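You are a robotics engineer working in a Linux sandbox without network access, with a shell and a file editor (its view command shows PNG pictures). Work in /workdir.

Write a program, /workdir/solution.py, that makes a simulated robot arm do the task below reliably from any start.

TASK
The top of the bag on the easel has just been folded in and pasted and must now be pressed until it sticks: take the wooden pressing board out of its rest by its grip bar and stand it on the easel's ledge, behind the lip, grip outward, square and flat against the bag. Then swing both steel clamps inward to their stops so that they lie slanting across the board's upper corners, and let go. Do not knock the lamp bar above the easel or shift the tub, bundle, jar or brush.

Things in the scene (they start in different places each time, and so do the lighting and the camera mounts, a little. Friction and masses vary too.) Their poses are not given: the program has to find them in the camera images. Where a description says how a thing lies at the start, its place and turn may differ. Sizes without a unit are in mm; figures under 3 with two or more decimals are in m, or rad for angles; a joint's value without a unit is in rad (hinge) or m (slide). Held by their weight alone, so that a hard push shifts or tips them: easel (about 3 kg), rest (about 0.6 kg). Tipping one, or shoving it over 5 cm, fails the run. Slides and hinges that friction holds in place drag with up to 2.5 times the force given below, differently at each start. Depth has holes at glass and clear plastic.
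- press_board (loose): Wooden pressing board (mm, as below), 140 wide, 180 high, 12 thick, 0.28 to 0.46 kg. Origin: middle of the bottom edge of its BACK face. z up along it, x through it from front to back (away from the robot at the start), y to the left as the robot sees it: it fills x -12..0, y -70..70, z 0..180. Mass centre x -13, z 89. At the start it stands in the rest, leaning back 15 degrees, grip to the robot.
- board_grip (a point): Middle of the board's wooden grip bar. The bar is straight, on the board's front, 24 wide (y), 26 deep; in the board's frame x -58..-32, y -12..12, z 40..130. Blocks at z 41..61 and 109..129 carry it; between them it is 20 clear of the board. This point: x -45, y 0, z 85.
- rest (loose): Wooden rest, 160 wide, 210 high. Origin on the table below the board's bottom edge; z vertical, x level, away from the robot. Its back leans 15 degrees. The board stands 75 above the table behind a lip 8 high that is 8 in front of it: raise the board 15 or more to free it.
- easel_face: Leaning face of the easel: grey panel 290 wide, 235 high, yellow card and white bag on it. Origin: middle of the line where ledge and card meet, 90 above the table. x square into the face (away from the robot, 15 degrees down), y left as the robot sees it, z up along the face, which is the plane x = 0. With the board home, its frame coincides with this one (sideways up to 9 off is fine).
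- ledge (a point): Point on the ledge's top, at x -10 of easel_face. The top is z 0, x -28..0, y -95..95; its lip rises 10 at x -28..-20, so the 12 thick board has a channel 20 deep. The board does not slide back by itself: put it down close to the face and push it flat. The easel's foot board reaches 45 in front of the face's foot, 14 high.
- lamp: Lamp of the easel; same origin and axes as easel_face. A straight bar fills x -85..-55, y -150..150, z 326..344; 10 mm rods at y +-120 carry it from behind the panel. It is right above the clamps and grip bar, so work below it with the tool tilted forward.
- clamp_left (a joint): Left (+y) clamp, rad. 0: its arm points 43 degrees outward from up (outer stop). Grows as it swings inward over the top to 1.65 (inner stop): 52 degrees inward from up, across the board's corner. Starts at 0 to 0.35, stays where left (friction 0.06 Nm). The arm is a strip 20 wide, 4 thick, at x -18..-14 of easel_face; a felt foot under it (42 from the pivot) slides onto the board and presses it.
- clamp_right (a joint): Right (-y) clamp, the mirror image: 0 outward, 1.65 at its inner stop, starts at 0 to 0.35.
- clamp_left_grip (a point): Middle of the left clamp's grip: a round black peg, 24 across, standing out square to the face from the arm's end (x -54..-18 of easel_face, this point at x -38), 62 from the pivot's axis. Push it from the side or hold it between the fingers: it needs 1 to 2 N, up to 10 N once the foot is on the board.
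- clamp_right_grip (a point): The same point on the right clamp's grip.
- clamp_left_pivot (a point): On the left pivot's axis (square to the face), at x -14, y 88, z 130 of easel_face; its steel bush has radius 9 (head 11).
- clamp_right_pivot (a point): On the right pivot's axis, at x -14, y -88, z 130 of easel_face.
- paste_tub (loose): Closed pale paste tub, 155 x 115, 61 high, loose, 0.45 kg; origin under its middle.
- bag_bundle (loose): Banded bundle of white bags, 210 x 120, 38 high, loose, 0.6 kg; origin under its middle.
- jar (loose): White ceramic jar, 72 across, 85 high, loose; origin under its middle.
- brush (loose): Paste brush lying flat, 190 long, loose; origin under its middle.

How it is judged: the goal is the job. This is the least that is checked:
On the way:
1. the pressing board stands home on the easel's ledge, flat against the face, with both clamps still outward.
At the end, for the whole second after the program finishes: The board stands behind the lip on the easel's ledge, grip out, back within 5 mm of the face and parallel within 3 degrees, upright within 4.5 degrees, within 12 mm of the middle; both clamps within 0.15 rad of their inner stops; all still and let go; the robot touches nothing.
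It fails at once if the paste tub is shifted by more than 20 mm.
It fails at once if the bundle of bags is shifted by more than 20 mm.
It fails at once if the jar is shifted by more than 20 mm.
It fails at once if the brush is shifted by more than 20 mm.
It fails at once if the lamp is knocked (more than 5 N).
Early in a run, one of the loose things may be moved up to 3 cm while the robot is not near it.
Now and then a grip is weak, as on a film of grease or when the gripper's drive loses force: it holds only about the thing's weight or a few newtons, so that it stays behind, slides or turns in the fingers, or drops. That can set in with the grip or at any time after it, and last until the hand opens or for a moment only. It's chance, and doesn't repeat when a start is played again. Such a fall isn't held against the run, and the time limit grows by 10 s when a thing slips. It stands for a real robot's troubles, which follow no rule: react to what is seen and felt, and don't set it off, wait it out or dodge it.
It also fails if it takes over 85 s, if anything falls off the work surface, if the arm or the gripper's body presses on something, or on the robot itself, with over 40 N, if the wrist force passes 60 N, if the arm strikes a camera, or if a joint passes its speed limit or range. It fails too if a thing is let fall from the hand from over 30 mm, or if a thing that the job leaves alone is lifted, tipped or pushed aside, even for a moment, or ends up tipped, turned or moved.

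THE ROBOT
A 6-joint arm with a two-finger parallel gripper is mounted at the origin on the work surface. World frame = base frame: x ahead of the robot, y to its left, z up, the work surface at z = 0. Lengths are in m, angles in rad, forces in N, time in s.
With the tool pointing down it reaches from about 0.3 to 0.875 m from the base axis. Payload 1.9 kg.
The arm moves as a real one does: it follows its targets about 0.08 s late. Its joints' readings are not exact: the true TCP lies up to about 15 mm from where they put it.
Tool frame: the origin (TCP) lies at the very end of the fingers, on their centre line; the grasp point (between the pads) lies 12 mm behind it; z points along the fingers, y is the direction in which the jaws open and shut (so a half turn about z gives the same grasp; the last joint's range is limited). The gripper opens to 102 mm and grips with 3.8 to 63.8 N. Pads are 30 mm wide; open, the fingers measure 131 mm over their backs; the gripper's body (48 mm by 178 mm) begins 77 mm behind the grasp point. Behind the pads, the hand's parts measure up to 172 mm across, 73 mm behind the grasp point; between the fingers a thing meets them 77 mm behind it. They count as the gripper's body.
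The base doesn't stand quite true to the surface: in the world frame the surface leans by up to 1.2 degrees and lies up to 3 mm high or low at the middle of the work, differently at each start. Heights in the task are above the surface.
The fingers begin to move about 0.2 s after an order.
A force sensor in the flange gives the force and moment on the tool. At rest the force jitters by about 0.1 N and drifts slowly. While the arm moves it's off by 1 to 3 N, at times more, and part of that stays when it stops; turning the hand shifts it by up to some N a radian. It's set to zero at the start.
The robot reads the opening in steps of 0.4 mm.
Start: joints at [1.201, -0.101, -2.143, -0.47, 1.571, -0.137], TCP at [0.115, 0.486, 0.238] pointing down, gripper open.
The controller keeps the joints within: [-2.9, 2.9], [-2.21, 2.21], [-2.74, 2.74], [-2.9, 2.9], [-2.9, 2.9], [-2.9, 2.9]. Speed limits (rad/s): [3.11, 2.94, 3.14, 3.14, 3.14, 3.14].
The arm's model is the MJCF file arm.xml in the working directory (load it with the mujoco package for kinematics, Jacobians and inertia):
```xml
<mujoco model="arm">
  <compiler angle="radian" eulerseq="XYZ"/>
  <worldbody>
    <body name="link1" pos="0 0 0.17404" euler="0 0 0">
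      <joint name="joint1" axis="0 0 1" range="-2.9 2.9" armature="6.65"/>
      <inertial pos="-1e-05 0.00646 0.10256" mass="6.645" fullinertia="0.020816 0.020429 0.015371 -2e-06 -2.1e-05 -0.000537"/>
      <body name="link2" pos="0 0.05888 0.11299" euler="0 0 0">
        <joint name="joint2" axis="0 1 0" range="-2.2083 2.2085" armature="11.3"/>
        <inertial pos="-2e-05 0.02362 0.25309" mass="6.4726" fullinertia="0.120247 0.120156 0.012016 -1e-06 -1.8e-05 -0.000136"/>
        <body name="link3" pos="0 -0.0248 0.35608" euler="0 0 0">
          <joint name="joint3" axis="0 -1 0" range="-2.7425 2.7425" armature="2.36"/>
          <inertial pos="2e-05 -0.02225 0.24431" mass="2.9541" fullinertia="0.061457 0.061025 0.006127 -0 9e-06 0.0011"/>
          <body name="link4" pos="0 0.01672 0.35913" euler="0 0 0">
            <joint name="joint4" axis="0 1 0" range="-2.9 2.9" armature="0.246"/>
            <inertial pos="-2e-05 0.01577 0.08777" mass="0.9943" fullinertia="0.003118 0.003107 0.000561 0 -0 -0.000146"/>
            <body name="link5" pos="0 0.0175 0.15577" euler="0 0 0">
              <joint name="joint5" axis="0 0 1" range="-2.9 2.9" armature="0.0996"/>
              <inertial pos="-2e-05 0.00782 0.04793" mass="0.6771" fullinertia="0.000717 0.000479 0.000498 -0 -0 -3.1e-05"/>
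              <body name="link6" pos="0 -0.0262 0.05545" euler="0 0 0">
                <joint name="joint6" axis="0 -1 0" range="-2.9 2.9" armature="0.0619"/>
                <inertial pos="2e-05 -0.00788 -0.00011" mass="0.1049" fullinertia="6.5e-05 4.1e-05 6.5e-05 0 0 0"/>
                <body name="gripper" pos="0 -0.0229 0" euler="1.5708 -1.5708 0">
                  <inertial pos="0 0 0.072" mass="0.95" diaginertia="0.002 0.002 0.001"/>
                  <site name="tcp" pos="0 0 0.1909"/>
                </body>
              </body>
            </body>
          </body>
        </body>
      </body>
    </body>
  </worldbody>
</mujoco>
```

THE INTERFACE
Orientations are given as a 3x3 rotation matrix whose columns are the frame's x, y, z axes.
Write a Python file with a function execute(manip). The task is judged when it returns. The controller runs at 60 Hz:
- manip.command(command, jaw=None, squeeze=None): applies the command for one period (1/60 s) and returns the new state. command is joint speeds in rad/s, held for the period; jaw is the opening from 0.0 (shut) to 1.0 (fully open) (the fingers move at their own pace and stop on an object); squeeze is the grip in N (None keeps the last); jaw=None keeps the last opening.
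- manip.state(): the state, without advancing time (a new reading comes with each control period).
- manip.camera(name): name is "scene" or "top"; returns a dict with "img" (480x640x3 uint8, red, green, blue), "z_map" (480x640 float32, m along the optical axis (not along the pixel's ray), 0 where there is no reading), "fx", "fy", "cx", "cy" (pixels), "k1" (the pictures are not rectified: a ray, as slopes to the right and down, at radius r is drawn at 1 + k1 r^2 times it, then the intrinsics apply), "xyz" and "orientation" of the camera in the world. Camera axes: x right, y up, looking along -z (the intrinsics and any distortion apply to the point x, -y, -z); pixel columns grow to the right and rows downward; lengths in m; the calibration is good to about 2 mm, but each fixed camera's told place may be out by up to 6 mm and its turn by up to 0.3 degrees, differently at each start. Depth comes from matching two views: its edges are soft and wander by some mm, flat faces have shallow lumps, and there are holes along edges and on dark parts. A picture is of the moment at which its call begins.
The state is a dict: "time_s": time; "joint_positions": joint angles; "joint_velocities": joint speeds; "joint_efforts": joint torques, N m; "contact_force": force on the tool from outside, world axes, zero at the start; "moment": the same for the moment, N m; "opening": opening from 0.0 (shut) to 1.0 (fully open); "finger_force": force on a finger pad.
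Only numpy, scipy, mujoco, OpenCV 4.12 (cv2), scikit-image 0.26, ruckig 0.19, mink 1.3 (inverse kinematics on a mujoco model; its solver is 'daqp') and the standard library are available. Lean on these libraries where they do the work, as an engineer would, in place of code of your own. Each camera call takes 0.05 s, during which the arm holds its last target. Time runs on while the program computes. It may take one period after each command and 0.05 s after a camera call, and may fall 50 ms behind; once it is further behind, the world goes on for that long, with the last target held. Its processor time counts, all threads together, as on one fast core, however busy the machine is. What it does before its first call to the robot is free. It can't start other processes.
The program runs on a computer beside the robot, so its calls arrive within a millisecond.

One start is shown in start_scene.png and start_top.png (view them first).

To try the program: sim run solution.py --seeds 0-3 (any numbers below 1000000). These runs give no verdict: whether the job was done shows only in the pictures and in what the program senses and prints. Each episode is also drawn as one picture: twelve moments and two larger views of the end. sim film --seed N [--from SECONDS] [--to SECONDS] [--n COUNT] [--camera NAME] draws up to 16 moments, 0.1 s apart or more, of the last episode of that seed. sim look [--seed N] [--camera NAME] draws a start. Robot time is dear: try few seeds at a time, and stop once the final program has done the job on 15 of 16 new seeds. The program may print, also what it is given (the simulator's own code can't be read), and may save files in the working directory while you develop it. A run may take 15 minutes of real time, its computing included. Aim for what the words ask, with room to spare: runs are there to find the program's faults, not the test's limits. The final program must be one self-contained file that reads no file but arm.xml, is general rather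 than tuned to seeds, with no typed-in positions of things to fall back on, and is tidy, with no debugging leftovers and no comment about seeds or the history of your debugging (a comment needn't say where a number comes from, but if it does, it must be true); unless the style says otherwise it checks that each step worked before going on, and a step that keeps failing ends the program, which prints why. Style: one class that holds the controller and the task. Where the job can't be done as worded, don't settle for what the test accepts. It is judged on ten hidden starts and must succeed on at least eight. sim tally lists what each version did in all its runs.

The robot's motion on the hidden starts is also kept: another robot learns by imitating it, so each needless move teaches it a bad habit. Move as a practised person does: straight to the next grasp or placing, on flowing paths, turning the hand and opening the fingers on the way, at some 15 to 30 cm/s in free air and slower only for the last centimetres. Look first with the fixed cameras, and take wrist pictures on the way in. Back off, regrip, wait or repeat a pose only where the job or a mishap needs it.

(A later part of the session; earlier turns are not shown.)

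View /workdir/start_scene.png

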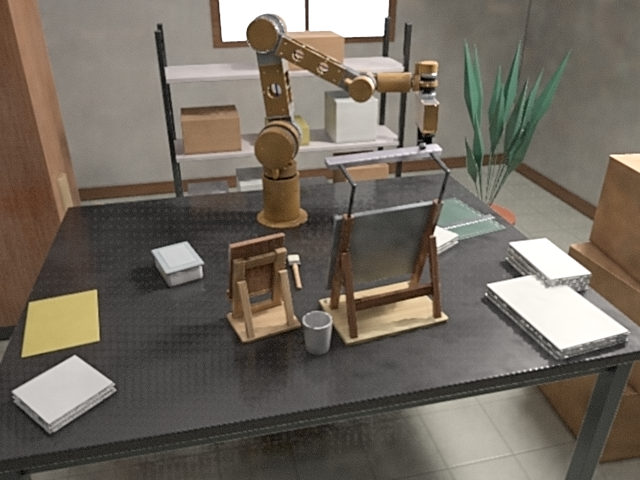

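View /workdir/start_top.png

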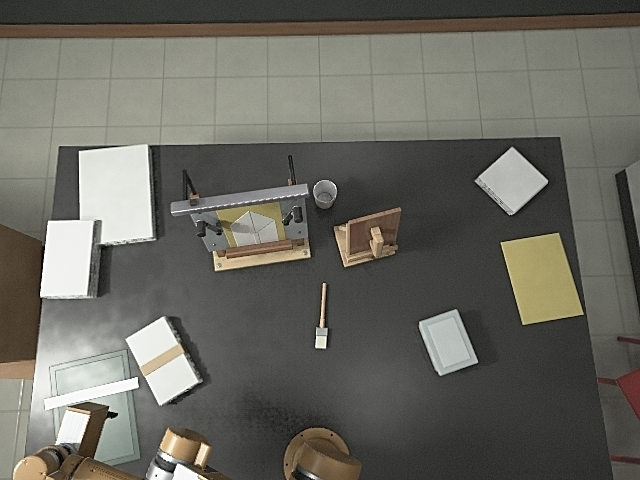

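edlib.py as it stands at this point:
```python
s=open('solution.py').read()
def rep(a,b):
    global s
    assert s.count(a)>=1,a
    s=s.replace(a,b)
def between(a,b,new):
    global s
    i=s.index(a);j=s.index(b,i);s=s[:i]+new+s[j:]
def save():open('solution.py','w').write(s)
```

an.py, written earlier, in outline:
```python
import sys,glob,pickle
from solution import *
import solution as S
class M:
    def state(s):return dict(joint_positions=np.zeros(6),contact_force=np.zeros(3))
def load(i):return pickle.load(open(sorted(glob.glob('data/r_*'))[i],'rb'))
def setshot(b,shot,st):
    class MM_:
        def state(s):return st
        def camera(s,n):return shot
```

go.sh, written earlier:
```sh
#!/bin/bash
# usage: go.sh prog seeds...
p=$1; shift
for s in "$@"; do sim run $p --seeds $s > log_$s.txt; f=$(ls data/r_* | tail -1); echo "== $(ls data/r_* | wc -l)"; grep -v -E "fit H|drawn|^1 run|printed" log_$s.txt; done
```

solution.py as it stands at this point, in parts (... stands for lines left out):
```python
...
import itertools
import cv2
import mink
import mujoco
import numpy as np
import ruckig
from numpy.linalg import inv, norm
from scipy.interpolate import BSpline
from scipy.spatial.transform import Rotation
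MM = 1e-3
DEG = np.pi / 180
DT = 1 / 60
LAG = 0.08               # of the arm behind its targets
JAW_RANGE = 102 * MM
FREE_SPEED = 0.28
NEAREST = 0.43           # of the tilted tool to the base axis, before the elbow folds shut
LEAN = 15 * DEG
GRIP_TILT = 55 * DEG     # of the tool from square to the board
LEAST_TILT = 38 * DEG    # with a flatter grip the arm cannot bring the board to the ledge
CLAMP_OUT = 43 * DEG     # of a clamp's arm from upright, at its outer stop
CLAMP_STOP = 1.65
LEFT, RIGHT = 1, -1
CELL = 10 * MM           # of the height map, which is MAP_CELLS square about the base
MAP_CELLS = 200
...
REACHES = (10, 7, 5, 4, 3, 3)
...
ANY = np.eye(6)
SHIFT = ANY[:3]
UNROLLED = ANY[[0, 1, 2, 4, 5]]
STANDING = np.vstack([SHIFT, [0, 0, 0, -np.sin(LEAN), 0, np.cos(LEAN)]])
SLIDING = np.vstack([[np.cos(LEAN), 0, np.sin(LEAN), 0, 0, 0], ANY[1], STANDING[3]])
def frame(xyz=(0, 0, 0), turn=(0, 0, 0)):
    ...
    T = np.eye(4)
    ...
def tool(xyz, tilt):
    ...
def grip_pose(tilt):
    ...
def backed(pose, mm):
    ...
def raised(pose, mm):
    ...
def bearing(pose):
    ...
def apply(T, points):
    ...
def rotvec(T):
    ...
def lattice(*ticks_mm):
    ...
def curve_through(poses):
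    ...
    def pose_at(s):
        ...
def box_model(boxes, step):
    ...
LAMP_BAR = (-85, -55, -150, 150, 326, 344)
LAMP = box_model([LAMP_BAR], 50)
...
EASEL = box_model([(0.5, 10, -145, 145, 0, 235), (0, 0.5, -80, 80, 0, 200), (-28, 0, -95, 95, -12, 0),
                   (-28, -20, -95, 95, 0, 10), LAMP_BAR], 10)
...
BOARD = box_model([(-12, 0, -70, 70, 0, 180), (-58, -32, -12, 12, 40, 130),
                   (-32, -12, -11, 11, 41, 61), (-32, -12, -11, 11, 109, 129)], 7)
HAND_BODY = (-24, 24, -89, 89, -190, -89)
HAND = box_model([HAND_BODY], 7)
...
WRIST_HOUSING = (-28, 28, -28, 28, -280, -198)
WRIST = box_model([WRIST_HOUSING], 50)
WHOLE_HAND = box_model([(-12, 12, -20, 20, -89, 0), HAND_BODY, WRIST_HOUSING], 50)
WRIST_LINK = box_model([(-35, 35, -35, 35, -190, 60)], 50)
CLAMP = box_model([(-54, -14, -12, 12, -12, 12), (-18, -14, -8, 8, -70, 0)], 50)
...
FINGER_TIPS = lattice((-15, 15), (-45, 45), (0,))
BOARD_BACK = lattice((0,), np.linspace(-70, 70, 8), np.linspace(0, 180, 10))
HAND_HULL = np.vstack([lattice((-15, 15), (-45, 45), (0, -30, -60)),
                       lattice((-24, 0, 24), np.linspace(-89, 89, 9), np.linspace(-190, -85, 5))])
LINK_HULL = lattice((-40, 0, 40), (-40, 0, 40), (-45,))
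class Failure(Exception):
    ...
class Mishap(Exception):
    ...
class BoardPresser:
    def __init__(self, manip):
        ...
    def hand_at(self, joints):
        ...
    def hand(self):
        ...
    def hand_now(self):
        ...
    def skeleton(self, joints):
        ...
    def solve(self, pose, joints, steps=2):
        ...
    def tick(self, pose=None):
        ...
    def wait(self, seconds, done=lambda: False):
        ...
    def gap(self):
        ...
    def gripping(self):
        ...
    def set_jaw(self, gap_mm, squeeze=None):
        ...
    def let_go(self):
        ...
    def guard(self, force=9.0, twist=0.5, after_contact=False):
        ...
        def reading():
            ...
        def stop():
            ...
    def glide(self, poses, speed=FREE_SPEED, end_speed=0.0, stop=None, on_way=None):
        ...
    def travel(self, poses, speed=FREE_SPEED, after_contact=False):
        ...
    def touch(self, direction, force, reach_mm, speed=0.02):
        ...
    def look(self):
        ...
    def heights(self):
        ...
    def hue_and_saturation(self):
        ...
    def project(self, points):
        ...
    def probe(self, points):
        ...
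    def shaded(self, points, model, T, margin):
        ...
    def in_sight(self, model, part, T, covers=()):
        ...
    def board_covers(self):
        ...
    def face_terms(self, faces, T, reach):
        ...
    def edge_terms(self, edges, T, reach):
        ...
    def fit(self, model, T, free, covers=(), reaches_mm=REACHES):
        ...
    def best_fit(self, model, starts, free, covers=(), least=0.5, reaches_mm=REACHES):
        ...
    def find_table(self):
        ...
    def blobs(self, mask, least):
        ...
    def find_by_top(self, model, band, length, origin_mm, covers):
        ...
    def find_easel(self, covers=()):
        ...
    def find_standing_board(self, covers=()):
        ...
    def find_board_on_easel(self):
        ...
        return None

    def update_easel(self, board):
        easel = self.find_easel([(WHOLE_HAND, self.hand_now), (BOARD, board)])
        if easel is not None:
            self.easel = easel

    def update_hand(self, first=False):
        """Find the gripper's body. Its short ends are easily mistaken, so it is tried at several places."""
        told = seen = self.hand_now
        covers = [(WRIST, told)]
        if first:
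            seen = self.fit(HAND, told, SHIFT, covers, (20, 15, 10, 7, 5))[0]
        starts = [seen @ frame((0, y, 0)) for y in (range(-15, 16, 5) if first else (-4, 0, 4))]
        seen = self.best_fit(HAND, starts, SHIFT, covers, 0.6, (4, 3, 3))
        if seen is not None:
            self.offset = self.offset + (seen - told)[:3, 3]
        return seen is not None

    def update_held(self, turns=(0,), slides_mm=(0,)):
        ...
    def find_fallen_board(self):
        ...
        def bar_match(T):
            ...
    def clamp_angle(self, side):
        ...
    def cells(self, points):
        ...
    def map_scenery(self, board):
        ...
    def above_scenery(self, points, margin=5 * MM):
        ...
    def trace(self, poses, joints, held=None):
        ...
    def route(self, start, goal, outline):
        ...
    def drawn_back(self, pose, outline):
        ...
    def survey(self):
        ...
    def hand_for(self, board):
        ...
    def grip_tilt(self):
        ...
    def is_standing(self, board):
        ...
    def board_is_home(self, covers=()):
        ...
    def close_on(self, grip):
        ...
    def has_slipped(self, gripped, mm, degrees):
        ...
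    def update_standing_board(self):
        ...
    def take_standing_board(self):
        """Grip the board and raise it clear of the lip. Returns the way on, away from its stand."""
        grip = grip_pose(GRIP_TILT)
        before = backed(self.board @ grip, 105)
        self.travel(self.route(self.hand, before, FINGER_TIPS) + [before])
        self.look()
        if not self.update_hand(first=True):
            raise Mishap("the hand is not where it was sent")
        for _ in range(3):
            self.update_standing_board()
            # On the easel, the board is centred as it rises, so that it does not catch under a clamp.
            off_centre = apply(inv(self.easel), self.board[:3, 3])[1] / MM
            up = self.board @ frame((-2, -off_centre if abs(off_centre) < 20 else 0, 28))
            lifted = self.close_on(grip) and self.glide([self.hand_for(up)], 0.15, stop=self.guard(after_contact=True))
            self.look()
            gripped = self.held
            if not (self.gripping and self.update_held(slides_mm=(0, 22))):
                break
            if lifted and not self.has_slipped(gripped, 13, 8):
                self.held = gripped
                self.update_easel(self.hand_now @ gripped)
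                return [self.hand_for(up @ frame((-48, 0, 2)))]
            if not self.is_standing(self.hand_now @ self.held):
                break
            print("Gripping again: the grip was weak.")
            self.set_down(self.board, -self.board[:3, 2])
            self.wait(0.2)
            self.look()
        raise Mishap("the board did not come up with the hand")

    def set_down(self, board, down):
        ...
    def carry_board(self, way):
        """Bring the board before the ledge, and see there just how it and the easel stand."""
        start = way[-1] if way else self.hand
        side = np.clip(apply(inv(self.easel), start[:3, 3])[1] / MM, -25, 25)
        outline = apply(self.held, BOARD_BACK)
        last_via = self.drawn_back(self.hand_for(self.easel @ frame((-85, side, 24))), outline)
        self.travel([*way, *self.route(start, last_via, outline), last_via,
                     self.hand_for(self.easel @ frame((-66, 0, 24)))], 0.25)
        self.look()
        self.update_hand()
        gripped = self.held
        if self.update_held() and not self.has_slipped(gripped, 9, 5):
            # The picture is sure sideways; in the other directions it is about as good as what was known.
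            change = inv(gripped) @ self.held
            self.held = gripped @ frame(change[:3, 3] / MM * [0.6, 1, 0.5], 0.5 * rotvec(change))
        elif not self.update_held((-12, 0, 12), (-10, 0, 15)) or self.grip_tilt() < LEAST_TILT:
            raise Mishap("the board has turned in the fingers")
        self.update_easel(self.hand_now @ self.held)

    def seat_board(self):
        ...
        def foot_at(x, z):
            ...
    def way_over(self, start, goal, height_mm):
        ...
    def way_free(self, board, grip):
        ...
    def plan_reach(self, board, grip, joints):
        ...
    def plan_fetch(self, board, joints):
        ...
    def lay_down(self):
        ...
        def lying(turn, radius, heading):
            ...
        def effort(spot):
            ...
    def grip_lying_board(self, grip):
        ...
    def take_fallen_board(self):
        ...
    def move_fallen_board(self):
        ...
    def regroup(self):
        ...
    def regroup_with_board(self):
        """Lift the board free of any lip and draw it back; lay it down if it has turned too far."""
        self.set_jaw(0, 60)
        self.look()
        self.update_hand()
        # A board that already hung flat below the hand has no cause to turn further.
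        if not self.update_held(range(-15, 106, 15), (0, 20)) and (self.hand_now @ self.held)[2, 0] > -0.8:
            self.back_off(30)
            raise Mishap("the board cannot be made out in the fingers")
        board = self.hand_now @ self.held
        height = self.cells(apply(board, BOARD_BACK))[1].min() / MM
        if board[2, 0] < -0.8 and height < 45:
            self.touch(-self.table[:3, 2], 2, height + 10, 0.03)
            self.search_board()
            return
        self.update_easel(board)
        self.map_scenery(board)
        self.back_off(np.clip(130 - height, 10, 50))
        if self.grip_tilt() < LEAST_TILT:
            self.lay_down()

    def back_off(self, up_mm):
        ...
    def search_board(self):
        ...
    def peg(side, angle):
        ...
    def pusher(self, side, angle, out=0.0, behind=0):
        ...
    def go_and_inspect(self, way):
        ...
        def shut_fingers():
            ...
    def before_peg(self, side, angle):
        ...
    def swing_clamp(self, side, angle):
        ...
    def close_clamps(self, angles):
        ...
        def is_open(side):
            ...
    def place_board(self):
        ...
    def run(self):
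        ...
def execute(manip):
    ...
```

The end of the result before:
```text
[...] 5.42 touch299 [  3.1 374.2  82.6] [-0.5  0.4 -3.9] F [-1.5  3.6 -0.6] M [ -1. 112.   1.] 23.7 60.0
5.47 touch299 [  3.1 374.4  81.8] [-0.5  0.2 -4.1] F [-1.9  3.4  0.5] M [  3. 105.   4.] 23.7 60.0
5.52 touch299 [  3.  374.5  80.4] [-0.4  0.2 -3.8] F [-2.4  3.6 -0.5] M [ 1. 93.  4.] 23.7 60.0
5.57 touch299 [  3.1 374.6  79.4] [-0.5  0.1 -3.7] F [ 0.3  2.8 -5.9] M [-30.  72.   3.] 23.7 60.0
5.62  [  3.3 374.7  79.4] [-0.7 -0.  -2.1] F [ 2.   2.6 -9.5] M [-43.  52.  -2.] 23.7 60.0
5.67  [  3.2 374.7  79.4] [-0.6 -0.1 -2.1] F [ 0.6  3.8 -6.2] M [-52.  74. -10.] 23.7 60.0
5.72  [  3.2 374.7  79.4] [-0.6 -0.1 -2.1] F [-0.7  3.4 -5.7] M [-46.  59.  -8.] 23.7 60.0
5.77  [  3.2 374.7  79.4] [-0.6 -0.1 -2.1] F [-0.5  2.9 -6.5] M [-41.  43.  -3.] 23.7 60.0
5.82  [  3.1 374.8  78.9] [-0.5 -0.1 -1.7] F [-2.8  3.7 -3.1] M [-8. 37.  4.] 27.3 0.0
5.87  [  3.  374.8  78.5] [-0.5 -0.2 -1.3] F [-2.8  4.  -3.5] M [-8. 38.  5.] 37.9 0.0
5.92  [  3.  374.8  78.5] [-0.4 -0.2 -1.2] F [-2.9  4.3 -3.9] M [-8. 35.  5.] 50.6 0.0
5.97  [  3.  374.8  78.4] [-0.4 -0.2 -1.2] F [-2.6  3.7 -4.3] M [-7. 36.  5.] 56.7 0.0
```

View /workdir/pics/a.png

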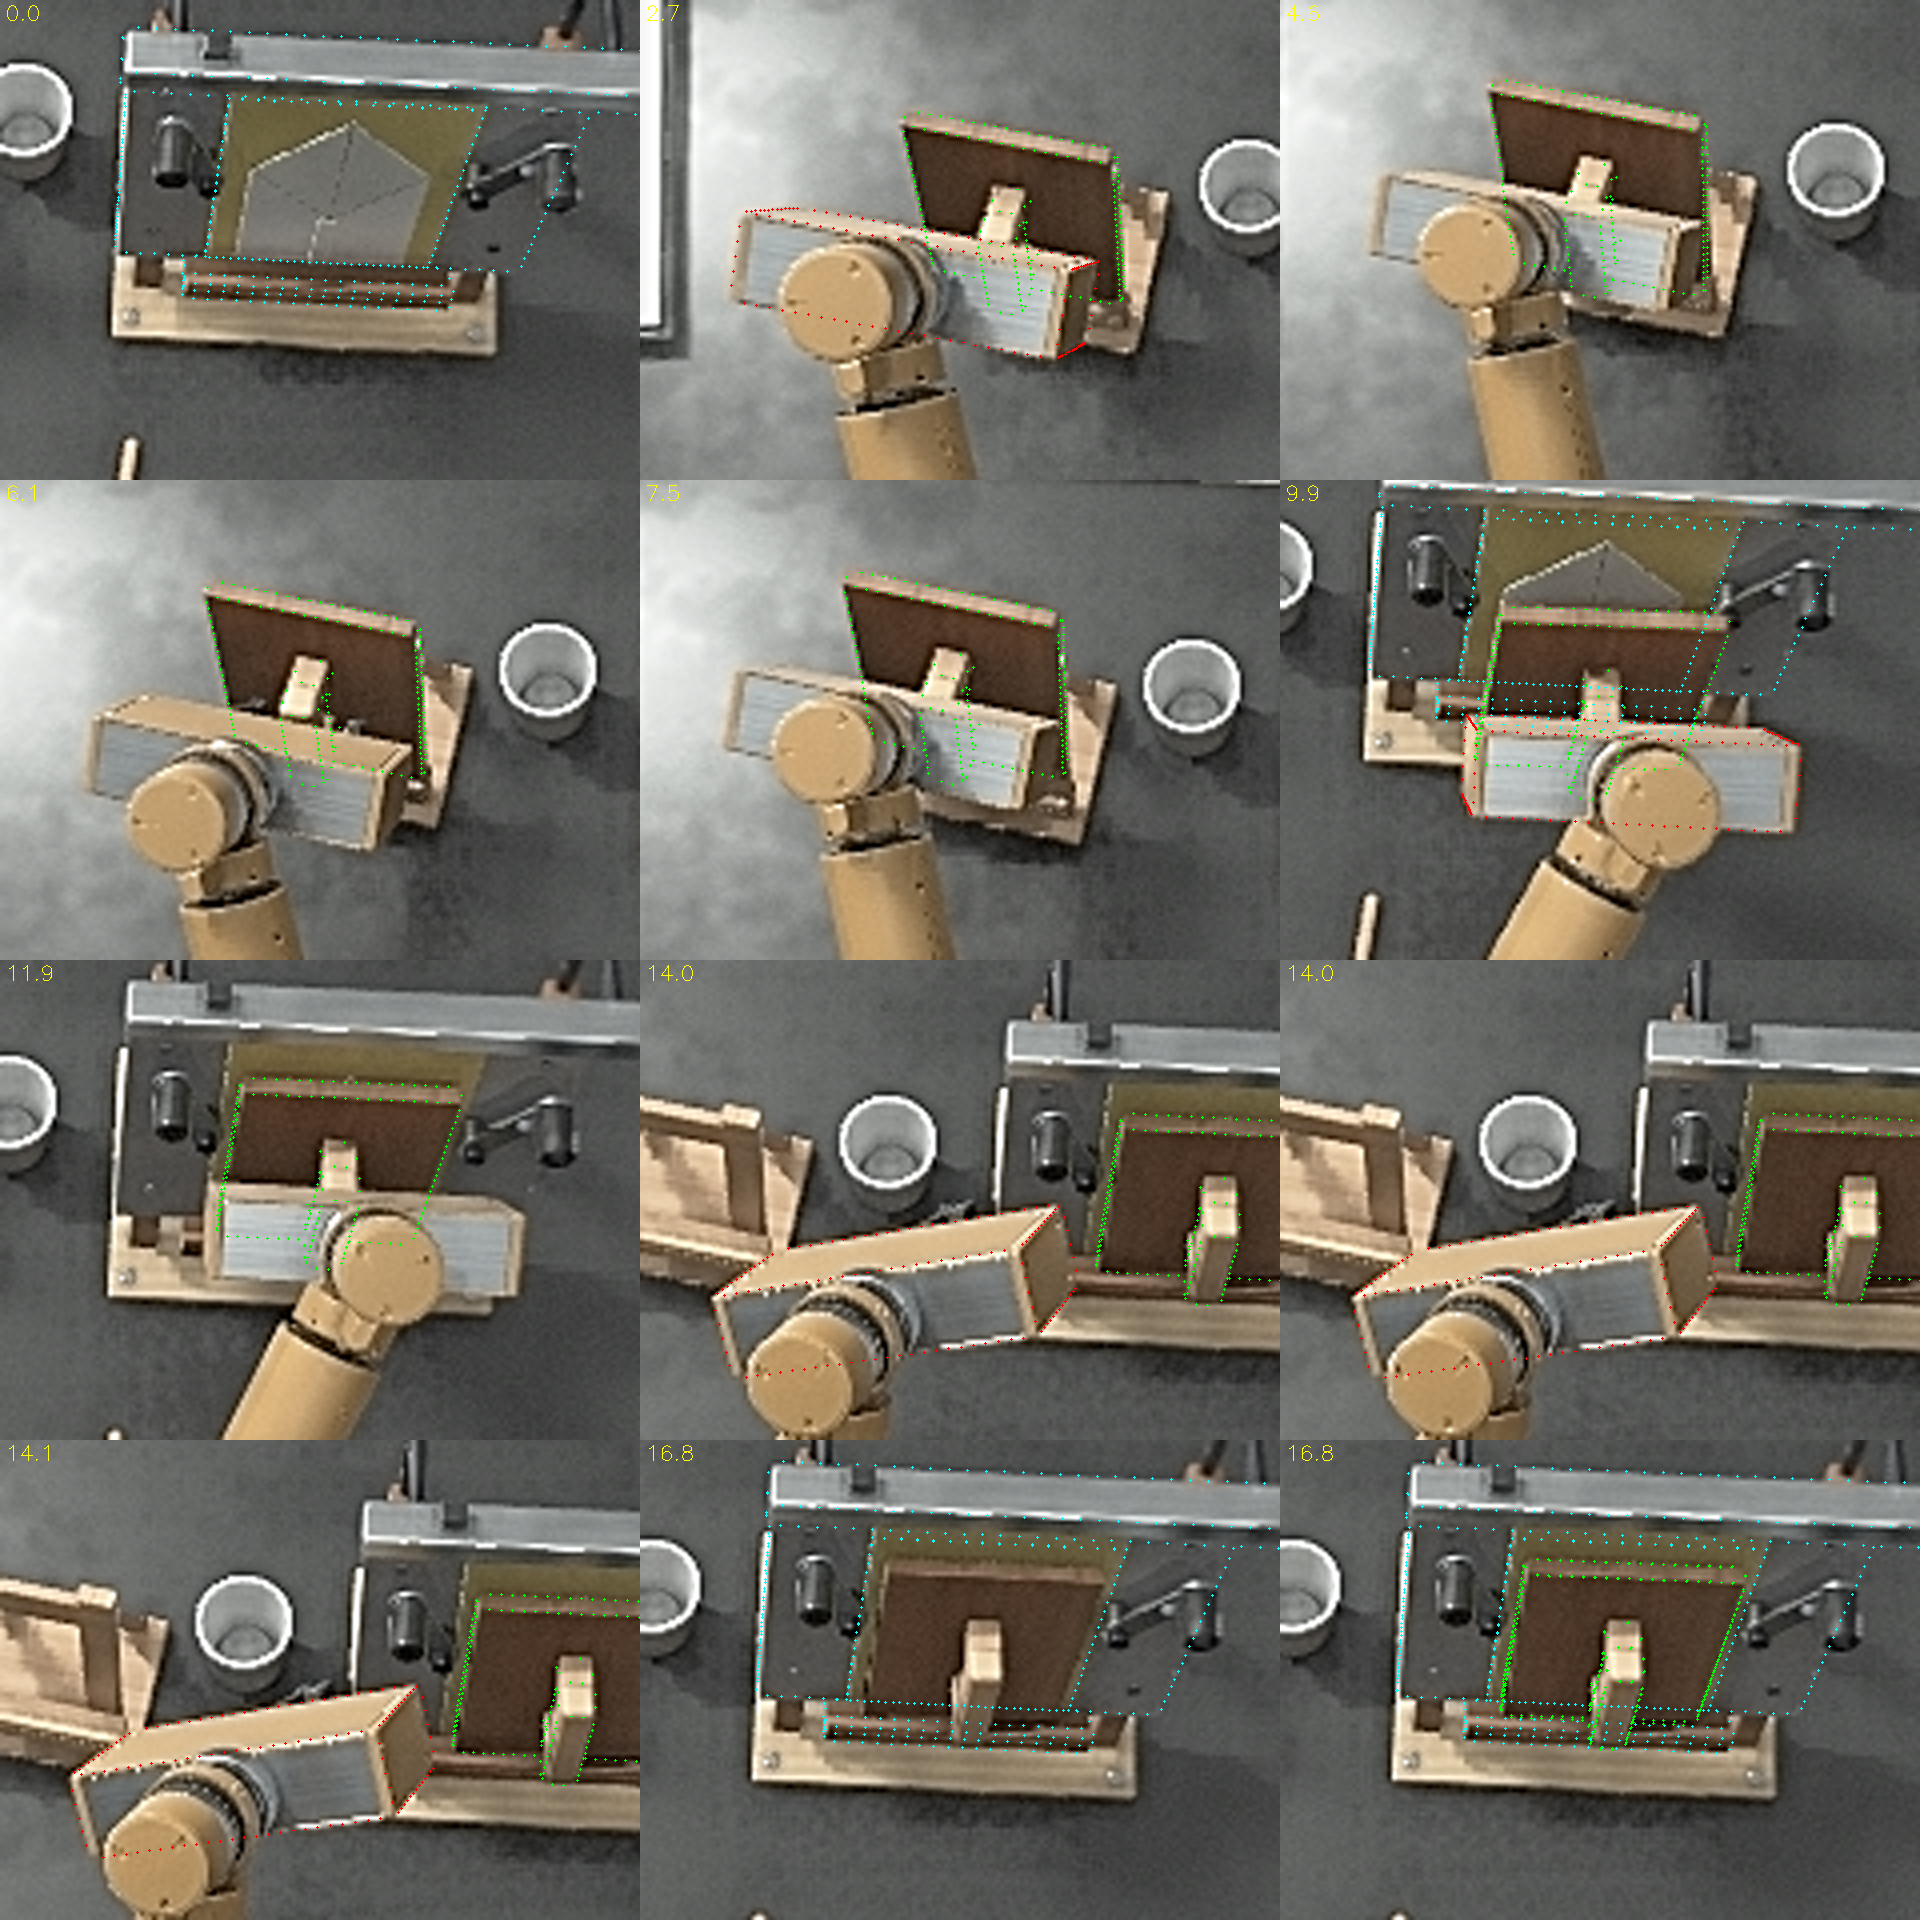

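```bash
cd /workdir && python - <<'E'
from edlib import *
rep("def update_hand(self, first=False):","def update_hand(self):")
rep("""        covers = [(WRIST, told)]
        if first:""","""        covers = [(WRIST, told)]
        first = not self.offset.any()
        if first:""")
rep("self.update_hand(first=True)","self.update_hand()")
save()
E
awk 'length>120' solution.py; sim run solution.py --seeds 300-307
```

```text
seed 300: ran (20.45 s)
  peaks (forces smoothed over 0.04 s; joint_speed as a share of its limit): {'wrist_N': 11.56, 'joint_speed': 0.48}
  printed:
    Done: the board is home and both clamps are at their stops.
seed 301: ran (20.13 s)
  peaks (forces smoothed over 0.04 s; joint_speed as a share of its limit): {'wrist_N': 11.62, 'joint_speed': 0.44}
  printed:
    Done: the board is home and both clamps are at their stops.
seed 302: ran (21.64 s, 0.06 s of it while the program computed)
  peaks (forces smoothed over 0.04 s; joint_speed as a share of its limit): {'wrist_N': 14.16, 'joint_speed': 0.58}
  printed:
    Trying again: the hand met something or the grip gave way.
    Done: the board is home and both clamps are at their stops.
seed 303: ran (22.74 s, 0.06 s of it while the program computed)
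  peaks (forces smoothed over 0.04 s; joint_speed as a share of its limit): {'wrist_N': 12.02, 'joint_speed': 0.43}
  printed:
    Trying again: the hand met something or the grip gave way.
    Done: the board is home and both clamps are at their stops.
seed 304: ran (20.8 s)
  peaks (forces smoothed over 0.04 s; joint_speed as a share of its limit): {'wrist_N': 16.93, 'joint_speed': 0.33}
  printed:
    Done: the board is home and both clamps are at their stops.
seed 305: ran (21.03 s)
  peaks (forces smoothed over 0.04 s; joint_speed as a share of its limit): {'wrist_N': 14.51, 'joint_speed': 0.35}
  printed:
    Done: the board is home and both clamps are at their stops.
seed 306: ran (20.43 s)
  peaks (forces smoothed over 0.04 s; joint_speed as a share of its limit): {'wrist_N': 13.1, 'joint_speed': 0.44}
  printed:
    Done: the board is home and both clamps are at their stops.
seed 307: ran (21.07 s)
  peaks (forces smoothed over 0.04 s; joint_speed as a share of its limit): {'wrist_N': 13.34, 'joint_speed': 0.34}
  printed:
    Done: the board is home and both clamps are at their stops.
seed 300 drawn, picture: /workdir/pics/film_90_300.png
seed 301 drawn, picture: /workdir/pics/film_90_301.png
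seed 302 drawn, picture: /workdir/pics/film_90_302.png
seed 303 drawn, picture: /workdir/pics/film_90_303.png
seed 304 drawn, picture: /workdir/pics/film_90_304.png
seed 305 drawn, picture: /workdir/pics/film_90_305.png
seed 306 drawn, picture: /workdir/pics/film_90_306.png
seed 307 drawn, picture: /workdir/pics/film_90_307.png
8 run
```

```bash
cd /workdir && sim film --seed 302 --from 4 --to 10 --n 16 --camera top; sim film --seed 303 --from 4 --to 10.5 --n 16 --camera top; ls -t pics | head -3
```

```text
picture: /workdir/pics/part_6_302.png
picture: /workdir/pics/part_7_303.png
part_7_303.png
part_6_302.png
film_90_307.png
```

View /workdir/pics/part_6_302.png

View /workdir/pics/part_7_303.png

```bash
cd /workdir && ./go.sh dev.py 302 303 | grep -E "==|seed|Trying|False|DONE|FAIL|peaks"
```

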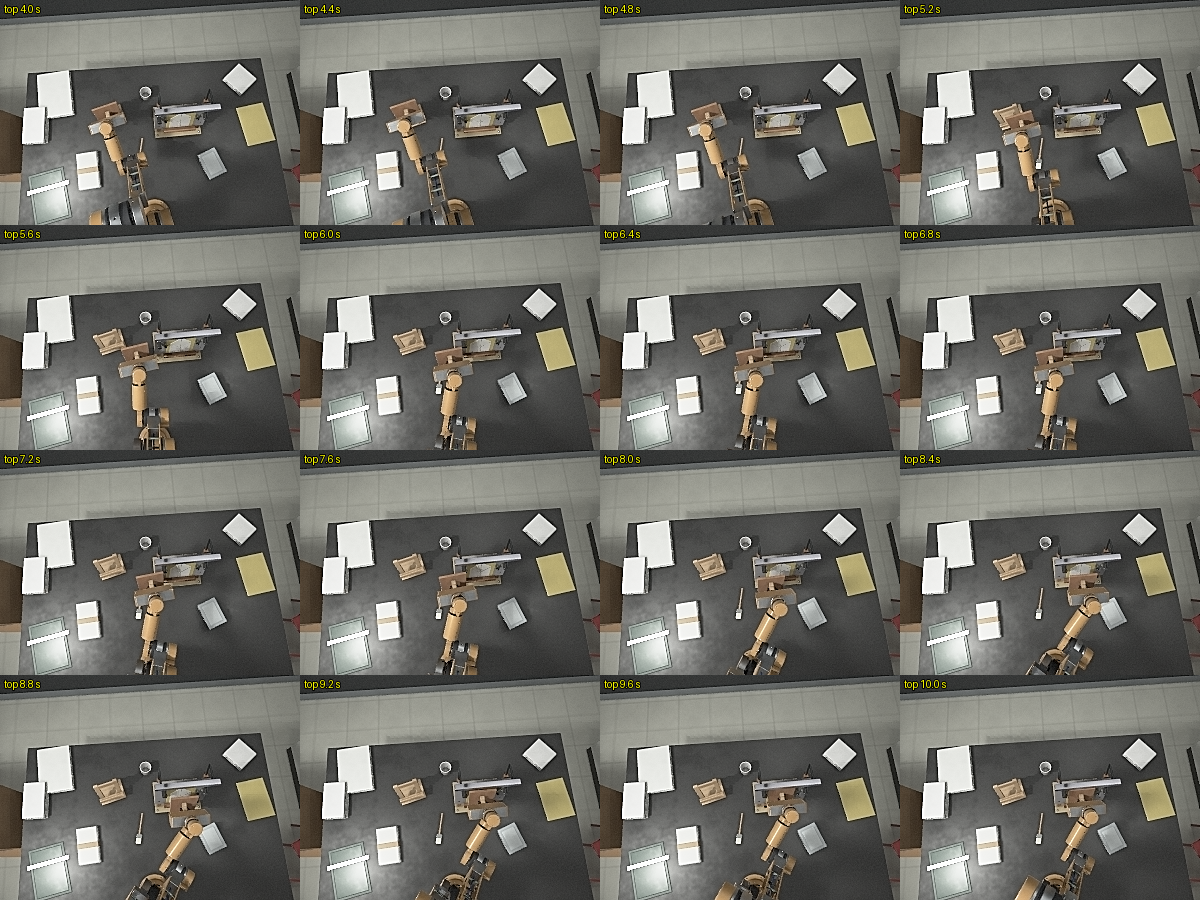

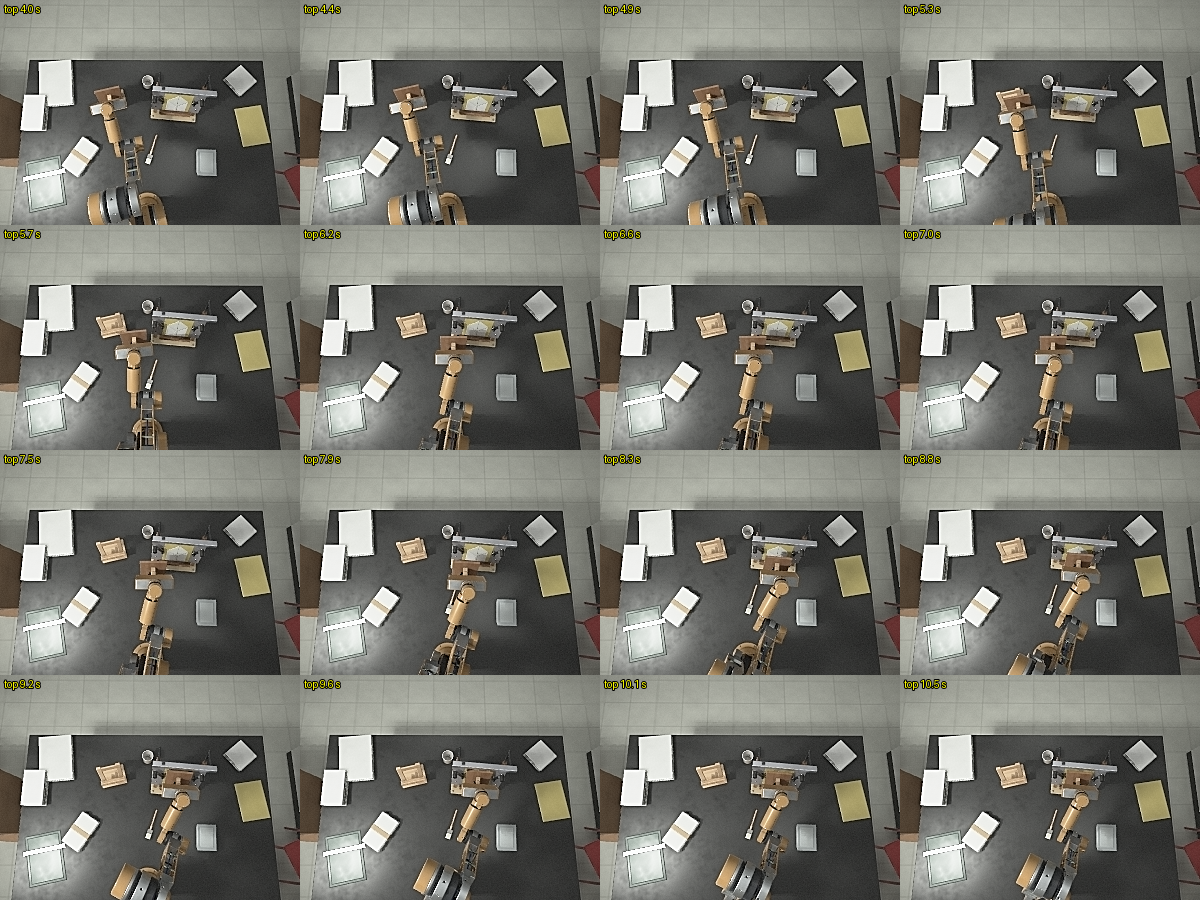

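```text
== 46
seed 302: ran (21.72 s, 0.12 s of it while the program computed)
  peaks (forces smoothed over 0.04 s; joint_speed as a share of its limit): {'wrist_N': 11.77, 'joint_speed': 0.58}
    6.02 glide False gap 23.7 ff 60.0
    Trying again: the hand met something or the grip gave way.
    20.37 DONE
== 47
seed 303: ran (20.12 s, 0.06 s of it while the program computed)
  peaks (forces smoothed over 0.04 s; joint_speed as a share of its limit): {'wrist_N': 11.07, 'joint_speed': 0.43}
    18.77 DONE
```

```bash
cd /workdir && python an.py 45 4.5 6.6 2; cat > t15.py <<'E'
from an import *
for i in (16,17,19,20,34,36,37,38,40,41,42,43,44,45,46):
    log,shots=load(i);b=BoardPresser(M());out=[];cur=None;f=np.zeros(3)
    for tag,st,tg,off,z,E in log:
        f+=.4*(st['contact_force']-f)
        r=np.r_[f,st['moment']@b.hand_at(st['joint_positions'])[:3,:3]*[1,.55,1]]
        if tag!=cur:
            cur=tag;lv=r.copy()
            if tag.startswith('glide'):out.append([st['time_s'],0,0,None])
        if tag.startswith("glide"):
            c=r-lv;lv+=c*DT/.5;out[-1][1]=max(out[-1][1],norm(c[:3]))
            if norm(c[3:])>out[-1][2]:out[-1][2]=norm(c[3:]);out[-1][3]=(c[3:]*100).round().astype(int).tolist()
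    print(i,' '.join('%.0f:%.1f/%.2f%s'%tuple(o) for o in out[:4]))
E
python t15.py
```

```text
4.50 glide256 [ 44.2 396.6 113. ] [-0.8 -0.2 -1.3] F [1.  1.3 2.7] M [-13.  60.  -2.] 23.7 60.0
4.53 glide256 [ 44.2 396.6 112.5] [-1.8 -0.4 -0.7] F [1.  1.8 3.1] M [-12.  58.  -2.] 23.7 60.0
4.57 glide256 [ 43.9 396.5 112.1] [-3.2 -0.8 -0.3] F [1.2 1.2 3. ] M [-9. 49.  1.] 23.7 60.0
4.60 glide256 [ 43.2 396.3 111.5] [-4.9 -1.3  0.5] F [-0.5  1.   3. ] M [-10.  51.  -0.] 23.7 60.0
4.63 glide256 [ 41.8 395.9 110.8] [-6.6 -1.9  1.3] F [0.  1.1 3. ] M [-11.  51.  -1.] 23.7 60.0
4.67 glide256 [ 39.5 395.4 110.3] [-8.2 -2.7  2. ] F [-1.1  0.7  3.9] M [-11.  51.   0.] 23.7 60.0
4.70 glide256 [ 36.4 394.7 109.9] [-9.6 -3.7  2.6] F [-1.1 -0.   4.1] M [-7. 53.  1.] 23.7 60.0
4.73 glide256 [ 32.6 393.6 109.8] [-10.9  -5.1   2.8] F [-0.8  0.9  4.4] M [-6. 56.  3.] 23.7 60.0
4.77 glide256 [ 28.1 392.1 110. ] [-12.   -6.7   2.8] F [0.6 1.2 4.7] M [-6. 51.  2.] 23.7 60.0
4.80 glide256 [ 23.1 390.1 110.3] [-12.9  -8.7   2.6] F [-0.2  1.2  3. ] M [-4. 54.  6.] 23.7 60.0
4.83 glide256 [ 17.5 387.4 110.7] [-13.4 -11.    2.3] F [-0.4  0.4  1.7] M [-3. 56.  6.] 23.7 60.0
4.87 glide256 [ 11.7 383.9 111.1] [-13.2 -13.3   1.9] F [0.4 0.8 2.2] M [-1. 57.  5.] 23.7 60.0
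4.90 glide256 [  5.6 379.6 111.4] [-12.4 -15.4   1.4] F [-0.4  0.1  3.6] M [-2. 61.  7.] 23.7 60.0
4.93 glide256 [ -0.3 374.3 111.8] [-11.1 -17.1   0.9] F [0.1 0.2 3.7] M [-2. 63.  6.] 23.7 60.0
4.97 glide256 [ -5.7 368.3 112.4] [ -9.5 -18.3   0.1] F [-0.1 -0.3  4.8] M [-4. 65.  4.] 23.7 60.0
5.00 glide256 [-10.6 361.6 112.9] [ -7.8 -19.   -0.7] F [0.2 0.4 2.8] M [-6. 67.  3.] 23.7 60.0
5.03 glide256 [-14.8 354.4 113.2] [ -6.4 -19.3  -1.4] F [0.7 1.5 3.2] M [-8. 66.  2.] 23.7 60.0
5.07 glide256 [-18.3 346.9 113.5] [ -5.9 -19.2  -2.1] F [1.4 0.5 2.1] M [-9. 66.  1.] 23.7 60.0
5.10 glide256 [-21.3 339.3 113.5] [ -6.  -18.8  -2.4] F [0.1 0.7 2.7] M [-11.  61.  -2.] 23.7 60.0
5.13 glide256 [-24.  331.6 113.1] [ -6.4 -18.1  -2.6] F [0.4 0.7 3.6] M [-10.  57.  -2.] 23.7 60.0
5.17 glide256 [-26.8 324.  112.5] [ -6.8 -17.5  -2.5] F [0.3 1.3 3.1] M [-12.  60.  -2.] 23.7 60.0
5.20 glide256 [-29.8 316.6 111.9] [ -7.3 -16.8  -2.5] F [0.9 1.4 3.5] M [-10.  55.  -2.] 23.7 60.0
5.23 glide256 [-32.9 309.4 111.1] [ -7.6 -16.3  -2.2] F [0.3 1.7 3.5] M [-12.  58.  -3.] 23.7 60.0
5.27 glide256 [-36.2 302.5 110.2] [ -7.9 -15.8  -2. ] F [1.1 0.8 2.7] M [-12.  60.  -4.] 23.7 60.0
5.30 glide256 [-39.6 295.7 109.5] [ -8.1 -15.4  -1.9] F [0.4 1.5 4. ] M [-11.  58.  -3.] 23.7 60.0
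5.33 glide256 [-43.1 289.2 108.7] [ -8.3 -15.   -1.9] F [-0.1  0.8  4.1] M [-9. 58. -2.] 23.7 60.0
5.37 glide256 [-46.7 282.8 108.1] [ -8.4 -14.7  -1.9] F [0.6 1.1 3.7] M [-10.  59.  -1.] 23.7 60.0
5.40 glide256 [-50.4 276.5 107.4] [ -8.6 -14.4  -2. ] F [0.4 1.  3.3] M [-9. 61. -1.] 23.7 60.0
5.43 glide256 [-54.1 270.4 106.7] [ -8.7 -14.   -2.1] F [0.9 1.  3.3] M [-8. 60. -1.] 23.7 60.0
5.47 glide256 [-57.9 264.5 106.1] [ -8.8 -13.7  -2.2] F [1.  1.4 2.9] M [-8. 60. -2.] 23.7 60.0
5.50 glide256 [-61.7 258.7 105.3] [ -8.8 -13.5  -2.2] F [1.1 1.  3.8] M [-7. 59. -1.] 23.7 60.0
5.53 glide256 [-65.6 252.9 104.6] [ -8.5 -13.4  -2.1] F [1.4 1.5 3.3] M [-9. 61. -0.] 23.7 60.0
5.57 glide256 [-69.4 247.4 103.8] [ -8.1 -13.5  -2. ] F [1.1 1.7 4.4] M [-5. 62.  1.] 23.7 60.0
5.60 glide256 [-73.1 241.8 103.1] [ -7.6 -13.6  -1.9] F [1.1 0.6 3.3] M [-5. 63.  2.] 23.7 60.0
5.63 glide256 [-76.6 236.2 102.5] [ -7.1 -13.7  -1.9] F [0.9 0.5 3. ] M [-4. 64.  3.] 23.7 60.0
5.67 glide256 [-79.9 230.6 102.1] [ -6.6 -13.8  -1.9] F [ 1. -0.  3.] M [-5. 67.  0.] 23.7 60.0
5.70 glide256 [-82.9 225.  101.6] [ -6.1 -13.9  -1.9] F [2.2 0.8 3.5] M [-5. 63.  2.] 23.7 60.0
5.73 glide256 [-85.8 219.2 101.2] [ -5.6 -13.9  -1.8] F [1.  1.3 3. ] M [-6. 64. -0.] 23.7 60.0
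5.77 glide256 [-88.4 213.5 100.9] [ -5.1 -13.9  -1.8] F [0.8 1.7 3.9] M [-5. 63.  0.] 23.7 60.0
5.80 glide256 [-90.8 207.8 100.7] [ -4.7 -13.8  -1.8] F [0.8 1.4 2.8] M [-3. 63.  3.] 23.7 60.0
5.83 glide256 [-93.  202.  100.4] [ -4.2 -13.7  -1.7] F [1.2 1.7 4.9] M [-4. 62.  2.] 23.7 60.0
5.87 glide256 [-95.  196.4 100.2] [ -3.6 -13.8  -1.5] F [ 1.8 -2.9  4.5] M [38. 50. 59.] 23.7 60.0
5.90 glide256 [-96.7 191.   99.8] [ -3.1 -13.7  -1.2] F [ 1.5 -1.3  3.4] M [19. 57. 44.] 23.7 60.0
5.93 glide256 [-98.3 185.3  99.5] [ -2.3 -11.9  -0.8] F [ 1.4 -0.8  3.6] M [10. 63. 35.] 23.7 60.0
5.97 glide256 [-99.6 179.7  99.6] [-1.4 -8.2 -1. ] F [1.3 0.2 4.2] M [ 2. 65. 27.] 23.7 60.0
6.00 glide256 [-100.5  175.   100.3] [-0.6 -3.7 -1.6] F [1.1 1.3 4. ] M [-7. 59. 14.] 23.7 60.0
6.03  [-101.   171.5  100.8] [ 0.  -0.2 -2.2] F [0.8 3.7 2.1] M [-20.  61. -13.] 23.7 60.0
6.07  [-101.3  169.9  101. ] [ 0.3  1.4 -2.4] F [1.8 3.3 2.4] M [-19.  60. -12.] 23.7 60.0
6.10  [-101.3  169.7  100.7] [ 0.3  1.6 -2. ] F [1.4 2.6 3.4] M [-11.  59.  -5.] 23.7 60.0
6.13  [-101.3  170.1  100. ] [ 0.3  1.2 -1.4] F [0.7 2.5 2.8] M [-3. 61.  1.] 23.7 60.0
6.17  [-101.3  170.7   99.3] [ 0.2  0.6 -0.7] F [1.  1.6 3.4] M [-2. 60.  1.] 23.7 60.0
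6.20  [-101.2  171.2   98.7] [ 0.2  0.1 -0.1] F [0.9 1.7 3.6] M [-3. 65.  1.] 23.7 60.0
6.23  [-101.2  171.6   98.4] [ 0.2 -0.3  0.3] F [2.5 1.5 3.3] M [ -4.  71. -10.] 23.7 60.0
6.27  [-101.1  171.8   98.2] [ 0.1 -0.5  0.5] F [3.6 1.7 3. ] M [ -7.  79. -19.] 23.7 60.0
6.30  [-101.1  172.    98.2] [ 0.  -0.7  0.5] F [4.2 1.6 3.5] M [ -7.  89. -25.] 23.7 60.0
6.33  [-101.   172.1   98.2] [ 0.  -0.7  0.4] F [4.4 1.4 3.8] M [ -5.  98. -28.] 23.7 60.0
6.37  [-101.   172.1   98.2] [-0.  -0.8  0.4] F [4.7 1.4 4. ] M [ -3. 102. -25.] 23.7 60.0
6.40  [-101.   172.1   98.3] [-0.  -0.8  0.4] F [4.6 1.4 4. ] M [ -2. 103. -26.] 23.7 60.0
6.43  [-101.   172.1   98.2] [-0.  -0.8  0.4] F [4.6 1.3 3.9] M [ -0. 108. -26.] 23.7 60.0
6.47  [-101.   172.1   98.3] [-0.1 -0.8  0.4] F [4.9 1.4 4. ] M [  0. 110. -23.] 23.7 60.0
6.50  [-101.   172.1   98.3] [-0.1 -0.8  0.4] F [5.  1.2 3.6] M [  1. 111. -25.] 23.7 60.0
16 0:2.9/0.12[-11, 1, 3] 2:1.8/0.09[-9, 1, 1] 4:5.9/0.46[31, -34, 3] 4:2.4/0.21[-20, -2, -3]
17 0:4.4/0.14[-13, 4, 3] 3:1.5/0.04[4, -1, 1] 5:5.9/0.40[31, -21, -15] 5:2.2/0.14[14, 3, 0]
19 0:3.3/0.07[7, 1, 1] 2:1.8/0.03[2, -1, 1] 4:5.9/0.41[-2, -41, 4] 4:2.0/0.13[13, -2, -1]
20 0:2.3/0.08[-8, -3, 1] 3:1.3/0.05[-5, -2, 1] 4:4.5/0.64[-62, 16, 5] 5:5.4/0.85[31, 78, 10]
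34 0:2.3/0.08[-5, -3, 5] 4:1.6/0.04[-1, 0, 4] 5:7.1/0.40[34, -20, -6] 6:2.3/0.15[15, 0, -3]
36 0:2.9/0.09[-7, -4, -5] 3:1.8/0.03[-3, -2, 0] 4:2.9/0.26[25, -7, -1] 5:1.0/0.03[-1, -2, -1]
37 0:3.2/0.11[7, 1, -8] 4:2.5/0.07[-3, -1, 6] 5:5.3/0.31[30, 1, -5] 6:2.5/0.17[-16, -3, 3]
38 0:2.9/0.09[-7, -4, -5] 3:1.8/0.03[-3, -2, 0] 4:5.2/0.30[13, -26, 8] 5:2.6/0.14[13, -5, 1]
40 0:2.3/0.09[-8, -1, 0] 4:1.6/0.03[-1, 0, 3] 5:6.6/0.58[55, 15, -12] 6:2.8/0.15[-15, -1, 3]
41 0:2.3/0.09[-8, -1, 0] 4:1.6/0.03[-1, 0, 3] 5:6.6/0.58[55, 15, -12] 6:2.8/0.15[-15, -1, 3]
42 0:2.3/0.09[-8, -1, 0] 4:1.6/0.03[-1, 0, 3] 5:6.6/0.58[55, 15, -12] 6:2.8/0.15[-15, -1, 3]
43 0:2.9/0.09[-7, -4, -5] 3:1.8/0.03[-3, -2, 0] 4:5.0/0.30[13, -26, 8] 5:4.1/0.48[-4, -48, 3]
44 0:2.3/0.09[-8, -1, 0] 4:1.6/0.03[-1, 0, 3] 5:6.6/0.58[55, 15, -12] 6:2.8/0.15[-15, -1, 3]
45 0:2.0/0.08[8, 1, -1] 2:1.7/0.04[-3, -2, 0] 4:5.5/0.29[-13, -26, 0] 4:2.0/0.71[66, 10, -24]
46 0:3.5/0.09[-7, -5, -2] 3:1.5/0.03[0, 2, -3] 4:3.7/0.25[-2, -25, -1] 5:2.6/0.13[-13, 1, -3]
```

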